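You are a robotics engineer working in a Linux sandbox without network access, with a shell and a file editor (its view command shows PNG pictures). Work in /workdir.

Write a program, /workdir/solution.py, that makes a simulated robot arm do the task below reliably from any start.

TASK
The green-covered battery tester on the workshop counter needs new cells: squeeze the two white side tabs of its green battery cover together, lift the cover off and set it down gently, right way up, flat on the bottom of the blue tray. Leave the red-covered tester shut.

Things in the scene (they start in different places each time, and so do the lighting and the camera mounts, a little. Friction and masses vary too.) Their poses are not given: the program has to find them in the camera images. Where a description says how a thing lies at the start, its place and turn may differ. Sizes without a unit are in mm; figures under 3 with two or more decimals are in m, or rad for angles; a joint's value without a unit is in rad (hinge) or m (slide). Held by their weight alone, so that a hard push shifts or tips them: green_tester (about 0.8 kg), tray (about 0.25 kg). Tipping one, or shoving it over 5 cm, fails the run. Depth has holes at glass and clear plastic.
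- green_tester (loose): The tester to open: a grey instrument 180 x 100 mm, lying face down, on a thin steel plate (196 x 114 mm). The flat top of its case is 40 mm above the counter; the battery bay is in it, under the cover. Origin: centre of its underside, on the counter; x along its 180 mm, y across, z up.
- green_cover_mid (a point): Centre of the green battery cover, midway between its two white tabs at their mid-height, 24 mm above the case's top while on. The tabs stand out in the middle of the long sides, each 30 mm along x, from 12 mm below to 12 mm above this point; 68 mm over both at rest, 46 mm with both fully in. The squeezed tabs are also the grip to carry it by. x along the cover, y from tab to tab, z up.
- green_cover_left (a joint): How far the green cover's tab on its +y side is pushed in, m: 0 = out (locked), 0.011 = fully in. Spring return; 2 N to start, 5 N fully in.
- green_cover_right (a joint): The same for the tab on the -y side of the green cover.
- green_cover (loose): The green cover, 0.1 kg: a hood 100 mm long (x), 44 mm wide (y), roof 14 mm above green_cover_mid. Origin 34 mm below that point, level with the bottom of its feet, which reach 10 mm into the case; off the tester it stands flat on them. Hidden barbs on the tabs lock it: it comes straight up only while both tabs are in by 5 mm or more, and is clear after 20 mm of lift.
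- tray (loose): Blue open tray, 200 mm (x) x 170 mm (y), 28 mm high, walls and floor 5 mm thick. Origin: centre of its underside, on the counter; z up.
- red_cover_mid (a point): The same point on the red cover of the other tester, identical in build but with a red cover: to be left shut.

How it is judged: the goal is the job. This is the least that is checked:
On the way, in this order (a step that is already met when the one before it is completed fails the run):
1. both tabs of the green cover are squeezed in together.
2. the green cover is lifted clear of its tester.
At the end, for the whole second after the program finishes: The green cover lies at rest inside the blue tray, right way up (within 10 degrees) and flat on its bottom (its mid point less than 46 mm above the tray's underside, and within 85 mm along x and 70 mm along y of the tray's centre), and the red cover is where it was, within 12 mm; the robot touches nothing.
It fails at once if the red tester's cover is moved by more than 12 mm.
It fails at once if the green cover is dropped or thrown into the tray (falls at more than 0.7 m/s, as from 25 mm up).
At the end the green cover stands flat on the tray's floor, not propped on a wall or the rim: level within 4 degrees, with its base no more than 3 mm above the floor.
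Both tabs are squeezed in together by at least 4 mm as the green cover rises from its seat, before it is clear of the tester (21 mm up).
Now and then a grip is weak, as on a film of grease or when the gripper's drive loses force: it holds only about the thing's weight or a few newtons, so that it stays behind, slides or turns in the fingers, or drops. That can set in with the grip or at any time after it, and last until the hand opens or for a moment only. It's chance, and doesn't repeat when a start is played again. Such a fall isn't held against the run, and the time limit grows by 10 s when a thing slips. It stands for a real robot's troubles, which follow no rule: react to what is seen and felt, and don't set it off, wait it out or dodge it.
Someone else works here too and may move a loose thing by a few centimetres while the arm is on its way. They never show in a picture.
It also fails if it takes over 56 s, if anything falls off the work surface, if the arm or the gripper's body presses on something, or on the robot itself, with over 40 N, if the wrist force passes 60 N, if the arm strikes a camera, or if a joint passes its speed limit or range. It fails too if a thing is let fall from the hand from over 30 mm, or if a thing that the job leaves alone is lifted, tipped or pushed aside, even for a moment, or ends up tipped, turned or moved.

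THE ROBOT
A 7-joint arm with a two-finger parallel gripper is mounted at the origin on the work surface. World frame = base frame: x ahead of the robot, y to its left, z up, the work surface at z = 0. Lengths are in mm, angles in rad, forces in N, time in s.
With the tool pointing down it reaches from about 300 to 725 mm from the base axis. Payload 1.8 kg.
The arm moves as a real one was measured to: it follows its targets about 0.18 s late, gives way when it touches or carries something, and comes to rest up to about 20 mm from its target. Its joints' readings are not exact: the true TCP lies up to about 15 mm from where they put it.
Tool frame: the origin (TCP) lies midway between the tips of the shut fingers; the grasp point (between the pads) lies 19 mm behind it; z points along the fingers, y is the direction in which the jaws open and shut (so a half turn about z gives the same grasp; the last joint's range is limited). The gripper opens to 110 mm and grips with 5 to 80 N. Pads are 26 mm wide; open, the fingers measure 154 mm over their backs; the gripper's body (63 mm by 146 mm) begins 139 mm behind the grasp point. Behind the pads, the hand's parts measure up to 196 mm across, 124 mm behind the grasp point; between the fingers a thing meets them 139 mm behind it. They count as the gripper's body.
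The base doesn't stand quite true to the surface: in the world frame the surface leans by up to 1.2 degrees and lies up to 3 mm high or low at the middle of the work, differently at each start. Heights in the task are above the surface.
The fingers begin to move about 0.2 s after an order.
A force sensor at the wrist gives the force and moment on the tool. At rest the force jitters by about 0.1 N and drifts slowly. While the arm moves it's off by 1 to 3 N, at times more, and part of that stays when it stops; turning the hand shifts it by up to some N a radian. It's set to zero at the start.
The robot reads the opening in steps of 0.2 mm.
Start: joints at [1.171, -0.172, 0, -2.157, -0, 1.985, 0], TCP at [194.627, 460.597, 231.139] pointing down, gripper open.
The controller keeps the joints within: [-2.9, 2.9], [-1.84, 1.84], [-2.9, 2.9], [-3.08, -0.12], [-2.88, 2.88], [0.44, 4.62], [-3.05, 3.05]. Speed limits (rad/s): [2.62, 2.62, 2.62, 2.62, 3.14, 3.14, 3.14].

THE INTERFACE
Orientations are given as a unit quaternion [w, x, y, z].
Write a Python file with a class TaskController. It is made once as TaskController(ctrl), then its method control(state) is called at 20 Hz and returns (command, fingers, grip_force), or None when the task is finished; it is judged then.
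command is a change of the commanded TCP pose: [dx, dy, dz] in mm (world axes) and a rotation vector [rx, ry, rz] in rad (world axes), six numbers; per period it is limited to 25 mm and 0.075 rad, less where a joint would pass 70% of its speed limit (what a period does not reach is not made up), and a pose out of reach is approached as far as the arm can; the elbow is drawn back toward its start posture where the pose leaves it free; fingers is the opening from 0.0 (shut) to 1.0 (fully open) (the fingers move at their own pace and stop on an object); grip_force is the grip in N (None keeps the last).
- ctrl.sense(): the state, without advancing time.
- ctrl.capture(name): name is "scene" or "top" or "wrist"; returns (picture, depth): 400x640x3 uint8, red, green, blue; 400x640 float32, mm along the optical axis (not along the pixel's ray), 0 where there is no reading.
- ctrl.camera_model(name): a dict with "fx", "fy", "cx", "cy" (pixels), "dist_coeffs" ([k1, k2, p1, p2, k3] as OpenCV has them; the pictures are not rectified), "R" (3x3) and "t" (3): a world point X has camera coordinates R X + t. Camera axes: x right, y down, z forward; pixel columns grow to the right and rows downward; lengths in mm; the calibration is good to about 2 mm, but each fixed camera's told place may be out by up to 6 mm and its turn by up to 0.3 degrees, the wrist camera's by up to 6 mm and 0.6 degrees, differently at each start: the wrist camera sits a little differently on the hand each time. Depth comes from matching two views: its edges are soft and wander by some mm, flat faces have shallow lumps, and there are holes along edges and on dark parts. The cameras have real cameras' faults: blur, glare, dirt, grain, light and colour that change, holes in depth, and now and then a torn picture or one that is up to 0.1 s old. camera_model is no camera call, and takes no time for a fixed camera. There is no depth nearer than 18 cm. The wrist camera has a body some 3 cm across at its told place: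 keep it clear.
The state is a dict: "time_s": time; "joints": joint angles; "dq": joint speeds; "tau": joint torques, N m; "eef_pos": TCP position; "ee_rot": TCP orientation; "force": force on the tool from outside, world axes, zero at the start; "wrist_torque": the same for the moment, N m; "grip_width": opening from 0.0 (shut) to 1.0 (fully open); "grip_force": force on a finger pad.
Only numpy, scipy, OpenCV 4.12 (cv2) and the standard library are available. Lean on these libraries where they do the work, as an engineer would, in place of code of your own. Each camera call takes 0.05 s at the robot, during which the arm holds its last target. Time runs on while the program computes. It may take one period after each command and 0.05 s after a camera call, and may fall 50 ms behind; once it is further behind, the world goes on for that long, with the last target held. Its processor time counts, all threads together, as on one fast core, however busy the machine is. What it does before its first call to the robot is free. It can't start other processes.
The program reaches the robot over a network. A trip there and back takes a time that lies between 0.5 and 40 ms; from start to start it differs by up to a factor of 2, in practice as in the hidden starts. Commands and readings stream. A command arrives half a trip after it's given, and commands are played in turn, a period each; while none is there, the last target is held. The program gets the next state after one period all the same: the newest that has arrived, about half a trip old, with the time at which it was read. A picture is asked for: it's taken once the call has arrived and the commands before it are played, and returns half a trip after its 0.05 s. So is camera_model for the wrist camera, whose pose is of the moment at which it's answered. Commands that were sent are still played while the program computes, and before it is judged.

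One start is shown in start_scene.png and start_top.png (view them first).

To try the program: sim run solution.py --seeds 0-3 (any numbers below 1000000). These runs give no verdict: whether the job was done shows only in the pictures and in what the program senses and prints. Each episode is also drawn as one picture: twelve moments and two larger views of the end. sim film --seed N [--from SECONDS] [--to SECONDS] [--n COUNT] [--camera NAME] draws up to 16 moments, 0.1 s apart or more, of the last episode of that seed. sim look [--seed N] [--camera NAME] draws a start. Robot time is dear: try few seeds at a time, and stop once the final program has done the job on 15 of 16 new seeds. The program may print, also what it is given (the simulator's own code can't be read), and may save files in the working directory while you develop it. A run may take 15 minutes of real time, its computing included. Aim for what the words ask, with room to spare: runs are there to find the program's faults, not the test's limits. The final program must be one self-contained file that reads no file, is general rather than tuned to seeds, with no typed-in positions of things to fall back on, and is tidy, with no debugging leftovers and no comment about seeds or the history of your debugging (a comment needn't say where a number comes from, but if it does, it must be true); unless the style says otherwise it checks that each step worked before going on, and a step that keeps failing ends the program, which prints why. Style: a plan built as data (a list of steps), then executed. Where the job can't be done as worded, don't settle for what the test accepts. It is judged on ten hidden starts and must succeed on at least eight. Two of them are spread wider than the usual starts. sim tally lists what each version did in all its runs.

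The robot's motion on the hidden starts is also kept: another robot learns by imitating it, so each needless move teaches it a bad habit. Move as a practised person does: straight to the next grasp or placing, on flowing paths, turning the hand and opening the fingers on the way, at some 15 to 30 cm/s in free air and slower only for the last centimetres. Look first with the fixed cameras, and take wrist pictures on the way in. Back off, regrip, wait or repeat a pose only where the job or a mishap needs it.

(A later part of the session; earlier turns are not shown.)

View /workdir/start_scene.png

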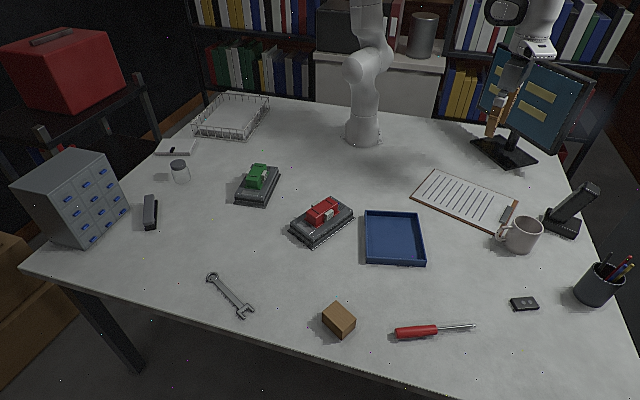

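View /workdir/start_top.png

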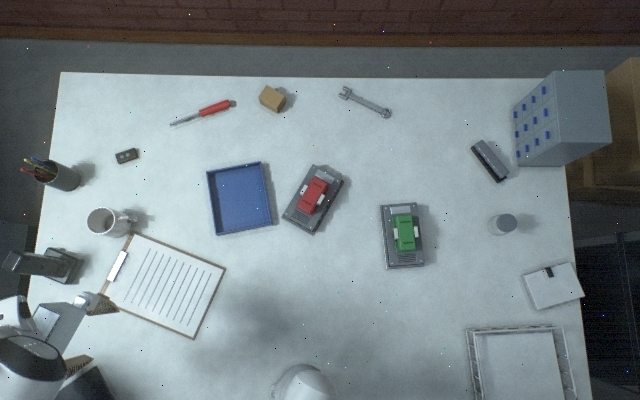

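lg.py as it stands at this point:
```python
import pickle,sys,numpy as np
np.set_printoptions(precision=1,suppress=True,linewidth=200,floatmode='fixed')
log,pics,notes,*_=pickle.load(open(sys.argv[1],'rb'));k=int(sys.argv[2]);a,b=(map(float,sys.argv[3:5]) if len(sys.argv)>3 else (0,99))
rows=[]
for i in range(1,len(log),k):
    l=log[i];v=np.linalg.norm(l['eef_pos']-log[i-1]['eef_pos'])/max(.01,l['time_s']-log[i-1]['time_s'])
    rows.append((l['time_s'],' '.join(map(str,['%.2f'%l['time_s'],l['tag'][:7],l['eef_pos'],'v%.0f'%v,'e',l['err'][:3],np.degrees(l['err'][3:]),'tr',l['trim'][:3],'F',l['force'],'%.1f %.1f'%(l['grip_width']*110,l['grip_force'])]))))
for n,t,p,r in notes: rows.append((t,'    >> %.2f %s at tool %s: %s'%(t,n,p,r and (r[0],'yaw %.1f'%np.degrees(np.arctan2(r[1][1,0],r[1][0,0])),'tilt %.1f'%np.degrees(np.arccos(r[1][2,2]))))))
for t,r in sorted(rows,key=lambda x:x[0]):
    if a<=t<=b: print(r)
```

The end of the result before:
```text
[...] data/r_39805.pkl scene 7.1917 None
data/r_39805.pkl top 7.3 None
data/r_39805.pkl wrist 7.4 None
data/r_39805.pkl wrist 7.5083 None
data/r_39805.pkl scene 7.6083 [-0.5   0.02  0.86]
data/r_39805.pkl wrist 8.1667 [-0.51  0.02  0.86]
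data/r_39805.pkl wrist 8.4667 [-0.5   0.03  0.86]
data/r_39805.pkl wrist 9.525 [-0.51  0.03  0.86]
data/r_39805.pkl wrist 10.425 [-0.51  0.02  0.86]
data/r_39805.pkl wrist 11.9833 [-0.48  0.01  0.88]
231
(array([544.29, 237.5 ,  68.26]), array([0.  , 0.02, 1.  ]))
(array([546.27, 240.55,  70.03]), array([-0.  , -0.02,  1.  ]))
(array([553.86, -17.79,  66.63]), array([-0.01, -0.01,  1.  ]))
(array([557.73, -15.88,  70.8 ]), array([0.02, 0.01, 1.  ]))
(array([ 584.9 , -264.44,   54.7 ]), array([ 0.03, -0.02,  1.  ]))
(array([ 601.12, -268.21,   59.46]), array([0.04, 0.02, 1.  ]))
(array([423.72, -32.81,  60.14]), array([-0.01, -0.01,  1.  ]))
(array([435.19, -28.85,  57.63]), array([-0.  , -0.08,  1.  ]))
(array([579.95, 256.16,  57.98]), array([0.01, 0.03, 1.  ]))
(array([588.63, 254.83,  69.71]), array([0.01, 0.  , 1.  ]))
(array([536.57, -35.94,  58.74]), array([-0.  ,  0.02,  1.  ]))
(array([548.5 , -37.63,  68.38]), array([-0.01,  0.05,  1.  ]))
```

```bash
cd /workdir; rm data/r_*; cat solution.py tail.py f_drop.py > dev_drop.py; sim run dev_drop.py --seeds 19-22 | grep -v drawn
```

```text
seed 19: stopped at 56.00 s: out of time (56.0 s, 0.1 s of it while the program computed)
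  peaks (forces smoothed over 0.04 s; joint_speed as a share of its limit): {'wrist_N': 6.79, 'joint_speed': 0.69}
  printed:
    data/r_68378.pkl
    FAULT drop at 7.1333 0.6852358832198935 [554.4405217   17.76999069 133.90767327]
    7.7 s, carry: the cover has slipped out of the fingers.
    17.3 s, reach: the arm does not get to the cover.
    22.3 s, rise: the hand does not rise.
    31.9 s, reach: the arm does not get to the cover.
    37.0 s, rise: the hand does not rise.
    45.8 s, reach: the arm does not get to the cover.
    50.8 s, rise: the hand does not rise.
seed 20: ran (14.29 s, 0.11 s of it while the program computed)
  peaks (forces smoothed over 0.04 s; joint_speed as a share of its limit): {'wrist_N': 3.8, 'joint_speed': 0.26}; upsets: ['tray was moved 26 mm at 5.8 s']
  printed:
    data/r_39805.pkl
    FAULT drop at 4.8417 0.36874575803490994 [495.59566986 119.41371108 131.87211162]
    5.4 s, carry: the cover has slipped out of the fingers.
    13.0 s: the cover stands in the tray.
seed 21: stopped at 56.00 s: out of time (56.0 s, 0.11 s of it while the program computed)
  peaks (forces smoothed over 0.04 s; joint_speed as a share of its limit): {'wrist_N': 3.77, 'joint_speed': 0.49}
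  printed:
    data/r_82157.pkl
    FAULT drop at 5.525 0.6300256102326988 [ 536.57292598 -162.81676082  121.35639698]
    6.2 s, carry: the cover has slipped out of the fingers.
    23.0 s, reach: the arm does not get to the cover.
    28.0 s, rise: the hand does not rise.
    36.3 s, reach: the arm does not get to the cover.
    41.3 s, rise: the hand does not rise.
    49.5 s, reach: the arm does not get to the cover.
    54.5 s, rise: the hand does not rise.
seed 22: ran (8.12 s, 0.12 s of it while the program computed)
  peaks (forces smoothed over 0.04 s; joint_speed as a share of its limit): {'wrist_N': 3.8, 'joint_speed': 0.35}
  printed:
    data/r_56309.pkl
    FAULT drop at 5.0583 0.8032112679031153 [523.40233754 161.96580972 103.384966  ]
    5.7 s, set_down: the cover has slipped out of the fingers.
    6.8 s: the cover stands in the tray.
4 run
```

```bash
cd /workdir; sed -i "s/'%.1f %.1f'%(l\['grip_width'\]\*110,l\['grip_force'\])/'%.1f %.1f'%(l['grip_width']*110,l['grip_force']),np.round(l['joints']*57.3).astype(int)/" lg.py; python3 lg.py data/r_68378.pkl 8 8 24;python3 lg.py data/r_82157.pkl 8 6 25; cp $(ls -t pics/film_*_21.png | head -1) a.png
```

View /workdir/a.png

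```text
8.18 let_go [521.9 208.7 106.2] v41 e [-5.7  2.7 -2.8] [0.7 0.4 1.0] tr [ 3.7 -1.5  0.5] F [-0.0 -0.1 -0.2] 7.2 0.0 [  11    7   10 -123    0  131   23]
    >> 8.44 cover at tool [523.7 204.8 105.7]: (array([546.5, 217.4,  26.4]), 'yaw 117.8', 'tilt 177.6')
    >> 8.44 tray at tool [523.7 204.8 105.7]: (array([533.8, 198.2,   6.8]), 'yaw 177.2', 'tilt 2.3')
    >> 8.50 cover at tool [524.2 204.5 105.9]: (array([546.4, 217.4,  26.4]), 'yaw 117.8', 'tilt 177.7')
8.70 reach [530.3 204.2 108.4] v74 e [-13.5 -11.9  79.9] [ 55.0  12.8 138.9] tr [ 6.0 -1.1  2.2] F [-0.8 -1.9  0.2] 88.1 0.0 [  13    8    9 -122   -2  131   28]
9.10 reach [540.5 219.0 108.4] v24 e [-3.3  2.9 79.9] [ 46.8  10.8 118.9] tr [ 6.2 -0.9  2.1] F [-0.4 -0.4 -0.5] 110.0 0.0 [  21   13    6 -114  -12  124   59]
    >> 9.22 cover at tool [541.6 219.3 107.9]: (array([548.4, 217.7,  27.2]), 'yaw 117.3', 'tilt 177.5')
9.57 reach [548.7 218.8 107.8] v22 e [ 2.9  2.4 78.5] [38.8  8.8 96.8] tr [ 6.4 -0.9  2.1] F [ 0.1 -0.2 -0.1] 110.0 0.0 [  28   22    2 -101  -16  112   84]
9.97 reach [558.6 219.1 107.1] v39 e [12.8  2.7 77.7] [30.4  7.4 77.6] tr [ 6.6 -0.8  2.1] F [-0.2  0.5 -0.6] 110.0 0.0 [ 33  32  -2 -85 -16  98 103]
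10.37 reach [565.0 216.9 108.8] v6 e [19.2  0.5 79.4] [22.5  6.2 58.4] tr [ 6.7 -0.5  2.1] F [0.3 0.2 1.0] 110.0 0.0 [ 35  46  -6 -63 -13  82 118]
10.77 reach [558.7 204.6  79.7] v151 e [ 13.0 -11.8  50.4] [16.2  7.2 43.5] tr [ 6.9 -0.2  2.3] F [ 1.8 -0.2 -2.3] 110.0 0.0 [ 35  65 -13 -37  -6  67 128]
11.17 reach [566.6 220.0 107.2] v43 e [20.9  3.6 77.8] [15.6  2.9 41.3] tr [7.5 1.7 2.5] F [-0.4 -0.2  1.0] 110.0 0.0 [ 35  66 -14 -30  -4  64 131]
11.57 reach [543.8 207.3  93.6] v59 e [-2.0 -9.1 64.3] [ 8.8  0.2 25.5] tr [7.9 2.1 2.5] F [-0.4 -0.4  0.1] 110.0 0.0 [ 33  68 -16 -30   0  60 147]
11.97 reach [542.6 203.7  93.5] v7 e [ -3.2 -12.7  64.2] [ 7.6 -0.4 22.8] tr [10.7  4.4  3.1] F [-0.2 -0.3  0.1] 110.0 0.0 [ 33  68 -16 -30   0  60 150]
12.37 reach [539.1 202.7  94.3] v11 e [ -6.6 -13.7  65.0] [ 7.2 -0.2 21.8] tr [15.6  8.4  3.9] F [-0.2  0.3 -0.4] 110.0 0.0 [ 33  68 -16 -30   0  59 151]
12.77 reach [534.9 201.1  93.4] v12 e [-10.8 -15.3  64.1] [ 7.5  0.4 20.4] tr [20.6 12.3  4.7] F [-0.3 -0.2 -0.2] 110.0 0.0 [ 32  68 -15 -30   0  59 152]
13.17 reach [530.5 200.5  92.6] v10 e [-15.2 -15.8  63.2] [ 7.8  1.0 19.4] tr [25.8 16.0  5.5] F [ 0.2  0.1 -0.4] 110.0 0.0 [ 31  68 -14 -30   0  58 153]
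13.57 reach [528.0 201.9  92.0] v7 e [-17.8 -14.5  62.7] [ 8.0  1.3 19.1] tr [29.2 18.3  6.0] F [-0.2 -0.3 -0.3] 110.0 0.0 [ 31  68 -13 -30   0  58 153]
13.97 reach [526.6 202.4  91.5] v4 e [-19.1 -14.0  62.2] [ 8.1  1.5 19.1] tr [29.2 18.3  5.8] F [-0.3 -0.1 -0.1] 110.0 0.0 [ 31  68 -13 -30   0  58 153]
14.37 reach [525.8 202.2  90.9] v2 e [-20.0 -14.2  61.5] [ 8.1  1.7 19.1] tr [29.3 18.3  5.7] F [-0.1 -0.1 -0.0] 110.0 0.0 [ 31  68 -13 -30   0  58 153]
14.77 reach [525.3 202.1  90.5] v1 e [-20.5 -14.3  61.2] [ 8.0  1.8 19.0] tr [29.3 18.2  5.6] F [-0.1 -0.1 -0.0] 110.0 0.0 [ 31  68 -13 -30   0  58 153]
15.17 reach [524.7 202.7  90.2] v4 e [-21.1 -13.6  60.9] [ 7.9  1.8 19.0] tr [29.4 18.1  5.6] F [ 0.0 -0.1 -0.1] 110.0 0.0 [ 31  68 -13 -30   0  58 153]
15.57 reach [524.2 203.4  90.0] v2 e [-21.6 -13.0  60.6] [ 7.8  1.8 19.0] tr [29.5 18.0  5.6] F [-0.1 -0.0 -0.1] 110.0 0.0 [ 31  68 -13 -30   0  58 153]
15.97 reach [523.9 203.9  89.8] v1 e [-21.9 -12.5  60.5] [ 7.8  1.8 19.0] tr [29.6 17.8  5.6] F [-0.2 -0.2 -0.1] 110.0 0.0 [ 31  68 -13 -30   0  58 153]
16.37 reach [523.6 204.2  89.7] v1 e [-22.1 -12.2  60.3] [ 7.8  1.8 19.0] tr [29.7 17.6  5.6] F [-0.2 -0.1  0.1] 110.0 0.0 [ 31  68 -13 -30   0  58 153]
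16.77 reach [523.5 204.5  89.6] v1 e [-22.3 -11.9  60.2] [ 7.7  1.8 19.0] tr [29.8 17.5  5.7] F [-0.2  0.0 -0.1] 110.0 0.0 [ 31  68 -13 -30   0  58 153]
17.17 reach [523.4 204.7  89.5] v1 e [-22.4 -11.7  60.2] [ 7.7  1.8 19.1] tr [29.9 17.3  5.7] F [ 0.0 -0.0  0.1] 110.0 0.0 [ 31  68 -13 -30   0  58 153]
17.57 rise [522.6 206.2  95.7] v57 e [-58.8 -28.3 -18.8] [-27.4  32.7  -5.1] tr [30.0 17.2  5.7] F [-0.9 -0.4 -0.8] 110.0 0.0 [ 31  70 -13 -25   0  55 153]
17.97 rise [562.7 220.4 106.9] v163 e [-18.7 -14.1  -7.5] [-23.3  24.5  -4.7] tr [30.0 17.2  5.7] F [-0.3 -0.5  1.2] 110.0 0.0 [ 29  75 -13 -11   0  55 153]
18.37 rise [622.3 248.3 116.8] v144 e [40.9 13.8  2.4] [-16.2  14.9  -3.9] tr [29.5 17.2  5.6] F [ 0.5 -0.6 -0.1] 110.0 0.0 [ 28  75 -12  -8   2  64 153]
18.77 rise [661.1 268.2 129.0] v117 e [79.6 33.7 14.6] [-11.2   9.0  -3.6] tr [28.4 16.7  5.4] F [0.1 0.1 0.1] 110.0 0.0 [ 27  74 -11  -8   3  70 153]
19.17 rise [670.7 272.7 133.3] v9 e [89.3 38.2 18.9] [-9.8  7.7 -3.5] tr [24.5 15.1  4.6] F [-0.5 -0.1 -0.4] 110.0 0.0 [ 27  73 -11  -8   4  72 153]
19.57 rise [675.2 275.3 133.6] v15 e [93.8 40.8 19.1] [-8.9  7.2 -3.1] tr [18.7 12.6  3.4] F [-0.1 -0.1 -0.4] 110.0 0.0 [ 26  73 -11  -8   4  72 153]
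19.97 rise [680.4 277.6 135.3] v15 e [99.0 43.2 20.8] [-7.8  6.7 -2.6] tr [13.0 10.1  2.2] F [-0.0 -0.2  0.4] 110.0 0.0 [ 26  73 -11  -8   5  73 152]
20.37 rise [685.7 280.2 136.9] v15 e [104.3  45.7  22.4] [-6.8  6.1 -2.2] tr [7.2 7.6 1.0] F [-0.3  0.3 -0.1] 110.0 0.0 [ 26  73 -11  -8   5  74 152]
20.77 rise [691.0 282.6 138.4] v15 e [109.6  48.1  24.0] [-5.8  5.5 -1.8] tr [ 1.5  5.0 -0.3] F [-0.1 -0.2 -0.1] 110.0 0.0 [ 25  73 -11  -8   6  75 151]
21.17 rise [696.5 285.0 140.1] v16 e [115.1  50.5  25.6] [-4.8  4.9 -1.4] tr [-4.3  2.5 -1.6] F [-0.1 -0.1 -0.3] 110.0 0.0 [ 25  73 -11  -8   6  76 151]
21.57 rise [700.9 286.7 141.5] v4 e [119.5  52.2  27.1] [-4.0  4.4 -1.0] tr [-10.0   0.0  -2.9] F [-0.1 -0.3 -0.1] 110.0 0.0 [ 25  73 -11  -8   7  77 150]
21.97 rise [701.0 286.9 141.7] v0 e [119.6  52.4  27.3] [-4.0  4.4 -0.3] tr [-15.8  -2.5  -4.2] F [-0.1 -0.2 -0.3] 110.0 0.0 [ 25  73 -11  -8   7  77 150]
    >> 22.33 cover at tool [700.9 286.9 141.7]: (array([545.2, 214.8,  26.2]), 'yaw 116.6', 'tilt 177.6')
    >> 22.33 tray at tool [700.9 286.9 141.7]: (array([532.2, 199.3,   6.8]), 'yaw 176.4', 'tilt 2.3')
22.43 reach [701.0 287.0 141.7] v1 e [158.4  73.4 113.4] [ 26.4 -30.1  26.8] tr [-21.9  -5.2  -5.6] F [-0.5 -0.5 -0.5] 110.0 0.0 [ 25  73 -11  -8   7  77 149]
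22.83 reach [691.3 281.2 138.4] v124 e [148.8  67.6 110.1] [ 25.3 -27.6  24.3] tr [-23.4  -5.8  -5.8] F [ 0.4 -0.0  0.0] 110.0 0.0 [ 25  67  -7 -18   4  79 151]
23.23 reach [640.6 265.6 122.2] v127 e [98.1 52.0 93.9] [ 20.3 -20.5  17.9] tr [-24.0  -6.1  -5.9] F [ 0.0 -0.7  0.6] 110.0 0.0 [ 26  66  -6 -21   2  72 157]
    >> 23.49 cover at tool [617.6 254.9 109.7]: (array([545.6, 213.4,  26.2]), 'yaw 117.1', 'tilt 177.7')
23.69 reach [588.3 241.9 102.5] v133 e [45.3 29.8 74.2] [ 14.5 -12.8  10.5] tr [-23.9  -6.1  -5.6] F [-0.4 -0.5 -0.3] 110.0 0.0 [ 26  67  -6 -25   1  66 164]
    >> 23.90 cover at tool [571.3 234.1  97.6]: (array([545.2, 213.2,  25.9]), 'yaw 117.2', 'tilt 177.6')
    >> 6.15 cover at tool [ 609.7 -291.5  113.9]: None
    >> 6.15 tray at tool [ 609.7 -291.5  113.9]: (array([ 630.0, -334.1,   11.0]), 'yaw -170.5', 'tilt 2.6')
6.30 halt [ 625.1 -313.4   99.9] v125 e [-12.7  19.2  21.3] [ 1.1 -0.5 -1.6] tr [ 3.7  0.1 -1.0] F [-0.3 -0.7 -0.3] 1.0 0.0 [-17  31 -11 -88   5 119 -37]
6.70 let_go [ 639.2 -321.9   98.2] v38 e [ 3.3  4.8 -5.9] [ 0.7 -0.8 -0.4] tr [ 3.5 -1.6  1.4] F [ 0.2 -0.5  0.5] 42.3 0.0 [-18  34 -10 -84   5 118 -38]
    >> 7.11 cover at tool [ 638.6 -324.4  104.1]: (array([ 614.3, -314.7,   50.5]), 'yaw 22.1', 'tilt 77.2')
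    >> 7.11 tray at tool [ 638.6 -324.4  104.1]: (array([ 626.1, -334.2,   10.6]), 'yaw -171.9', 'tilt 2.8')
    >> 7.16 cover at tool [ 638.7 -324.6  106.0]: (array([ 614.3, -314.8,   50.4]), 'yaw 22.6', 'tilt 76.9')
7.21 reach [ 639.4 -325.6  111.1] v47 e [ 28.5 -18.1  67.6] [-40.6  18.1 -98.2] tr [ 1.0 -3.9  3.7] F [ 0.1  0.6 -0.0] 88.1 0.0 [-20  34  -9 -82   3 116 -38]
    >> 7.27 cover at tool [ 639.5 -325.8  111.5]: (array([ 614.2, -315.1,   50.4]), 'yaw 22.3', 'tilt 76.8')
7.67 reach [ 624.7 -339.6  111.3] v59 e [ 13.4 -31.2  65.1] [-34.8  14.8 -79.1] tr [ 0.9 -3.9  3.8] F [0.5 0.2 0.3] 110.0 0.0 [-29  35  -2 -79   7 112 -62]
8.07 reach [ 618.0 -342.5  106.5] v25 e [  6.7 -34.1  60.4] [-25.8  11.7 -56.8] tr [ 1.2 -3.8  3.7] F [-0.4 -0.5 -0.5] 110.0 0.0 [-38  44   4 -65  10 100 -88]
8.47 reach [ 625.1 -345.2   98.6] v26 e [ 13.9 -36.8  52.4] [-21.8  10.0 -48.3] tr [ 2.4 -3.3  4.2] F [-0.1 -0.7 -0.3] 110.0 0.0 [-39  53   7 -51  10  92 -96]
8.87 reach [ 625.3 -330.5  108.7] v66 e [ 14.0 -22.1  62.6] [-18.1   8.9 -41.0] tr [ 3.1 -2.8  4.6] F [0.4 0.4 0.6] 110.0 0.0 [ -40   60    9  -38    9   83 -101]
9.27 reach [ 620.7 -330.7   94.7] v20 e [  9.5 -22.2  48.5] [-14.5   6.4 -35.3] tr [ 3.7 -3.8  4.7] F [ 0.2 -0.1  0.4] 110.0 0.0 [ -42   66   14  -30    7   79 -107]
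9.67 reach [ 607.0 -319.5   92.0] v15 e [ -4.3 -11.1  45.9] [-11.1   3.9 -26.9] tr [ 4.8 -5.0  4.9] F [0.3 0.0 0.2] 110.0 0.0 [ -44   67   19  -30    4   76 -116]
10.07 reach [ 605.9 -317.7   92.4] v11 e [-5.4 -9.3 46.2] [-10.8   3.6 -25.9] tr [ 8.8 -9.1  5.6] F [ 0.2  0.4 -0.0] 110.0 0.0 [ -44   67   20  -30    3   76 -116]
10.47 reach [ 602.3 -315.8   91.6] v8 e [-9.0 -7.4 45.5] [-10.5   3.7 -24.9] tr [ 13.3 -13.6   6.3] F [ 0.0 -0.0  0.0] 110.0 0.0 [ -44   68   20  -30    2   75 -117]
10.87 reach [ 600.6 -315.1   91.1] v3 e [-10.7  -6.7  45.0] [-10.4   3.9 -24.6] tr [ 17.9 -18.0   7.0] F [0.1 0.3 0.0] 110.0 0.0 [ -44   68   21  -30    2   75 -117]
11.27 reach [ 599.8 -315.1   91.0] v2 e [-11.4  -6.6  44.9] [-10.4   4.0 -24.5] tr [ 22.5 -22.3   7.8] F [0.2 0.1 0.3] 110.0 0.0 [ -44   68   21  -30    2   75 -117]
11.67 reach [ 599.3 -315.1   90.8] v2 e [-11.9  -6.7  44.7] [-10.3   4.0 -24.5] tr [ 24.5 -23.8   7.7] F [ 0.2  0.0 -0.1] 110.0 0.0 [ -44   68   21  -30    2   75 -117]
12.07 reach [ 598.4 -314.2   90.0] v4 e [-12.9  -5.8  43.9] [-10.2   4.2 -24.4] tr [ 24.7 -23.7   7.2] F [0.1 0.1 0.4] 110.0 0.0 [ -44   68   21  -30    2   75 -117]
12.47 reach [ 598.0 -313.7   89.5] v1 e [-13.3  -5.3  43.4] [-10.2   4.3 -24.3] tr [ 24.9 -23.6   6.9] F [0.2 0.1 0.2] 110.0 0.0 [ -44   68   21  -30    2   75 -117]
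12.87 reach [ 597.8 -313.5   89.2] v1 e [-13.5  -5.1  43.1] [-10.2   4.3 -24.3] tr [ 25.0 -23.6   6.6] F [0.1 0.0 0.1] 110.0 0.0 [ -44   68   21  -30    2   74 -117]
13.27 reach [ 597.7 -313.4   89.0] v0 e [-13.5  -5.0  42.9] [-10.1   4.3 -24.3] tr [ 25.1 -23.5   6.5] F [-0.1  0.2  0.2] 110.0 0.0 [ -44   68   21  -30    2   74 -117]
13.67 reach [ 597.7 -313.4   88.9] v1 e [-13.6  -5.0  42.8] [-10.1   4.3 -24.3] tr [ 25.2 -23.5   6.3] F [0.1 0.0 0.3] 110.0 0.0 [ -44   68   21  -30    2   74 -117]
14.07 reach [ 597.7 -313.4   88.9] v0 e [-13.6  -5.0  42.7] [-10.1   4.3 -24.3] tr [ 25.3 -23.4   6.2] F [ 0.1  0.1 -0.0] 110.0 0.0 [ -44   68   21  -30    2   74 -117]
14.47 reach [ 597.6 -313.4   88.8] v0 e [-13.6  -5.0  42.7] [-10.2   4.4 -24.3] tr [ 25.3 -23.4   6.2] F [0.2 0.1 0.2] 110.0 0.0 [ -44   68   21  -30    2   74 -117]
14.87 reach [ 596.8 -314.6   88.2] v13 e [-10.0  -6.1  41.8] [-10.6   4.4 -24.0] tr [ 25.5 -23.2   6.2] F [-0.0  0.5  0.4] 110.0 0.0 [ -44   68   21  -30    2   74 -117]
    >> 14.93 cover at tool [ 596.7 -314.8   88.2]: (array([ 609.1, -316.0,   44.2]), 'yaw 22.0', 'tilt 77.1')
15.33 reach [ 594.5 -315.8   85.3] v8 e [-11.7  -6.6  39.2] [-10.4   4.5 -24.1] tr [ 25.7 -22.9   6.4] F [ 0.1  0.2 -0.2] 110.0 0.0 [ -44   67   20  -31    3   75 -118]
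15.73 reach [ 592.1 -315.7   86.8] v4 e [-14.1  -6.5  40.7] [-10.3   4.7 -24.2] tr [ 25.7 -22.8   6.7] F [0.4 0.1 0.3] 110.0 0.0 [ -44   66   18  -33    5   76 -118]
16.13 reach [ 591.5 -316.1   86.9] v2 e [-14.7  -6.8  40.8] [-10.1   4.6 -24.3] tr [ 25.8 -22.6   6.9] F [ 0.3 -0.0  0.2] 110.0 0.0 [ -44   65   17  -35    6   77 -119]
16.53 reach [ 590.8 -316.4   87.5] v1 e [-15.4  -7.1  41.4] [-10.0   4.5 -24.4] tr [ 26.0 -22.4   6.9] F [ 0.2  0.1 -0.0] 110.0 0.0 [ -44   64   16  -36    7   77 -119]
16.93 reach [ 591.0 -315.8   87.5] v1 e [-15.2  -6.6  41.4] [-10.2   4.5 -24.3] tr [ 26.1 -22.2   6.9] F [ 0.1 -0.2  0.1] 110.0 0.0 [ -44   64   15  -37    7   77 -119]
17.33 reach [ 590.9 -315.8   87.5] v1 e [-15.3  -6.6  41.3] [-10.3   4.5 -24.3] tr [ 26.2 -22.1   6.9] F [ 0.1 -0.1  0.3] 110.0 0.0 [ -44   63   14  -37    8   77 -119]
17.73 reach [ 590.9 -315.7   87.4] v1 e [-15.4  -6.5  41.3] [-10.3   4.5 -24.3] tr [ 26.3 -22.0   6.9] F [0.2 0.1 0.3] 110.0 0.0 [ -44   63   14  -37    9   78 -119]
18.13 reach [ 590.9 -315.7   87.4] v1 e [-15.3  -6.4  41.3] [-10.3   4.5 -24.3] tr [ 26.4 -21.9   6.9] F [0.1 0.1 0.0] 110.0 0.0 [ -43   63   13  -37    9   78 -120]
18.53 reach [ 590.9 -315.6   87.4] v0 e [-15.3  -6.4  41.3] [-10.3   4.5 -24.3] tr [ 26.4 -21.9   6.9] F [0.3 0.1 0.0] 110.0 0.0 [ -43   63   13  -37    9   78 -120]
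18.93 reach [ 590.9 -315.6   87.4] v0 e [-15.3  -6.3  41.3] [-10.3   4.5 -24.3] tr [ 26.5 -21.8   6.9] F [ 0.3 -0.0  0.1] 110.0 0.0 [ -43   63   13  -37    9   78 -120]
19.33 reach [ 591.0 -315.6   87.4] v0 e [-15.3  -6.3  41.3] [-10.3   4.5 -24.3] tr [ 26.5 -21.8   6.9] F [ 0.1 -0.0  0.2] 110.0 0.0 [ -43   63   12  -37   10   78 -120]
19.73 reach [ 591.0 -315.6   87.4] v0 e [-15.2  -6.3  41.3] [-10.3   4.5 -24.3] tr [ 26.5 -21.8   6.9] F [0.2 0.1 0.3] 110.0 0.0 [ -43   63   12  -37   10   78 -120]
20.13 reach [ 591.0 -315.6   87.4] v0 e [-15.2  -6.3  41.2] [-10.3   4.5 -24.3] tr [ 26.5 -21.8   6.9] F [-0.1 -0.2  0.3] 110.0 0.0 [ -43   63   12  -37   10   78 -120]
20.53 reach [ 591.0 -315.6   87.3] v0 e [-15.2  -6.3  41.2] [-10.3   4.5 -24.3] tr [ 26.5 -21.8   6.9] F [ 0.1 -0.0  0.2] 110.0 0.0 [ -43   63   12  -37   10   78 -120]
20.93 reach [ 591.0 -315.5   87.2] v0 e [-15.2  -6.3  41.1] [-10.3   4.5 -24.3] tr [ 26.5 -21.7   6.9] F [ 0.1 -0.2  0.1] 110.0 0.0 [ -43   63   12  -37   10   78 -120]
21.33 reach [ 591.1 -315.5   87.2] v0 e [-15.2  -6.3  41.1] [-10.3   4.5 -24.3] tr [ 26.5 -21.7   7.0] F [ 0.3 -0.2  0.3] 110.0 0.0 [ -43   63   12  -37   10   78 -120]
21.73 reach [ 591.1 -315.5   87.2] v0 e [-15.2  -6.3  41.1] [-10.3   4.5 -24.3] tr [ 26.5 -21.7   7.0] F [0.1 0.0 0.3] 110.0 0.0 [ -43   63   12  -37   10   78 -120]
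22.13 reach [ 591.1 -315.5   87.2] v0 e [-15.2  -6.3  41.0] [-10.3   4.5 -24.3] tr [ 26.5 -21.7   7.0] F [-0.1 -0.1  0.3] 110.0 0.0 [ -43   63   12  -37   10   78 -120]
22.53 reach [ 591.1 -315.5   87.1] v0 e [-15.2  -6.3  41.0] [-10.3   4.5 -24.3] tr [ 26.5 -21.7   7.0] F [-0.1  0.0  0.2] 110.0 0.0 [ -43   63   12  -37   10   78 -120]
22.93 reach [ 591.1 -315.5   87.1] v0 e [-15.2  -6.3  41.0] [-10.3   4.5 -24.3] tr [ 26.5 -21.7   7.1] F [0.0 0.1 0.1] 110.0 0.0 [ -43   63   12  -37   10   78 -120]
23.33 rise [ 604.8 -321.1   86.2] v112 e [-19.7  20.2 -23.1] [29.6  2.2  1.2] tr [ 26.5 -21.7   7.2] F [-0.3 -1.4 -0.9] 110.0 0.0 [ -42   59   11  -44   10   84 -120]
23.73 rise [ 620.3 -318.9  101.7] v36 e [-4.1 22.4 -7.6] [16.5 -0.9  3.1] tr [ 26.2 -22.0   7.3] F [0.1 0.2 0.7] 110.0 0.0 [ -38   41    8  -71    7  104 -120]
24.13 rise [ 606.3 -313.9  100.1] v29 e [-18.2  27.4  -9.2] [ 5.7 -1.5  3.3] tr [ 26.0 -22.3   7.3] F [ 0.1 -0.1  0.3] 110.0 0.0 [ -33   30    5  -90    0  118 -115]
24.53 rise [ 597.6 -310.9  101.4] v23 e [-26.8  30.4  -7.9] [ 2.7 -1.5  3.0] tr [ 25.5 -22.8   7.3] F [-0.6  0.2  0.1] 110.0 0.0 [ -31   26    4  -95   -2  122 -112]
24.93 rise [ 596.0 -313.1  100.6] v5 e [-28.4  28.3  -8.7] [ 1.6 -0.9  1.9] tr [ 25.3 -23.1   7.3] F [-0.1 -0.0  0.4] 110.0 0.0 [ -30   26    3  -95   -2  122 -111]
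```

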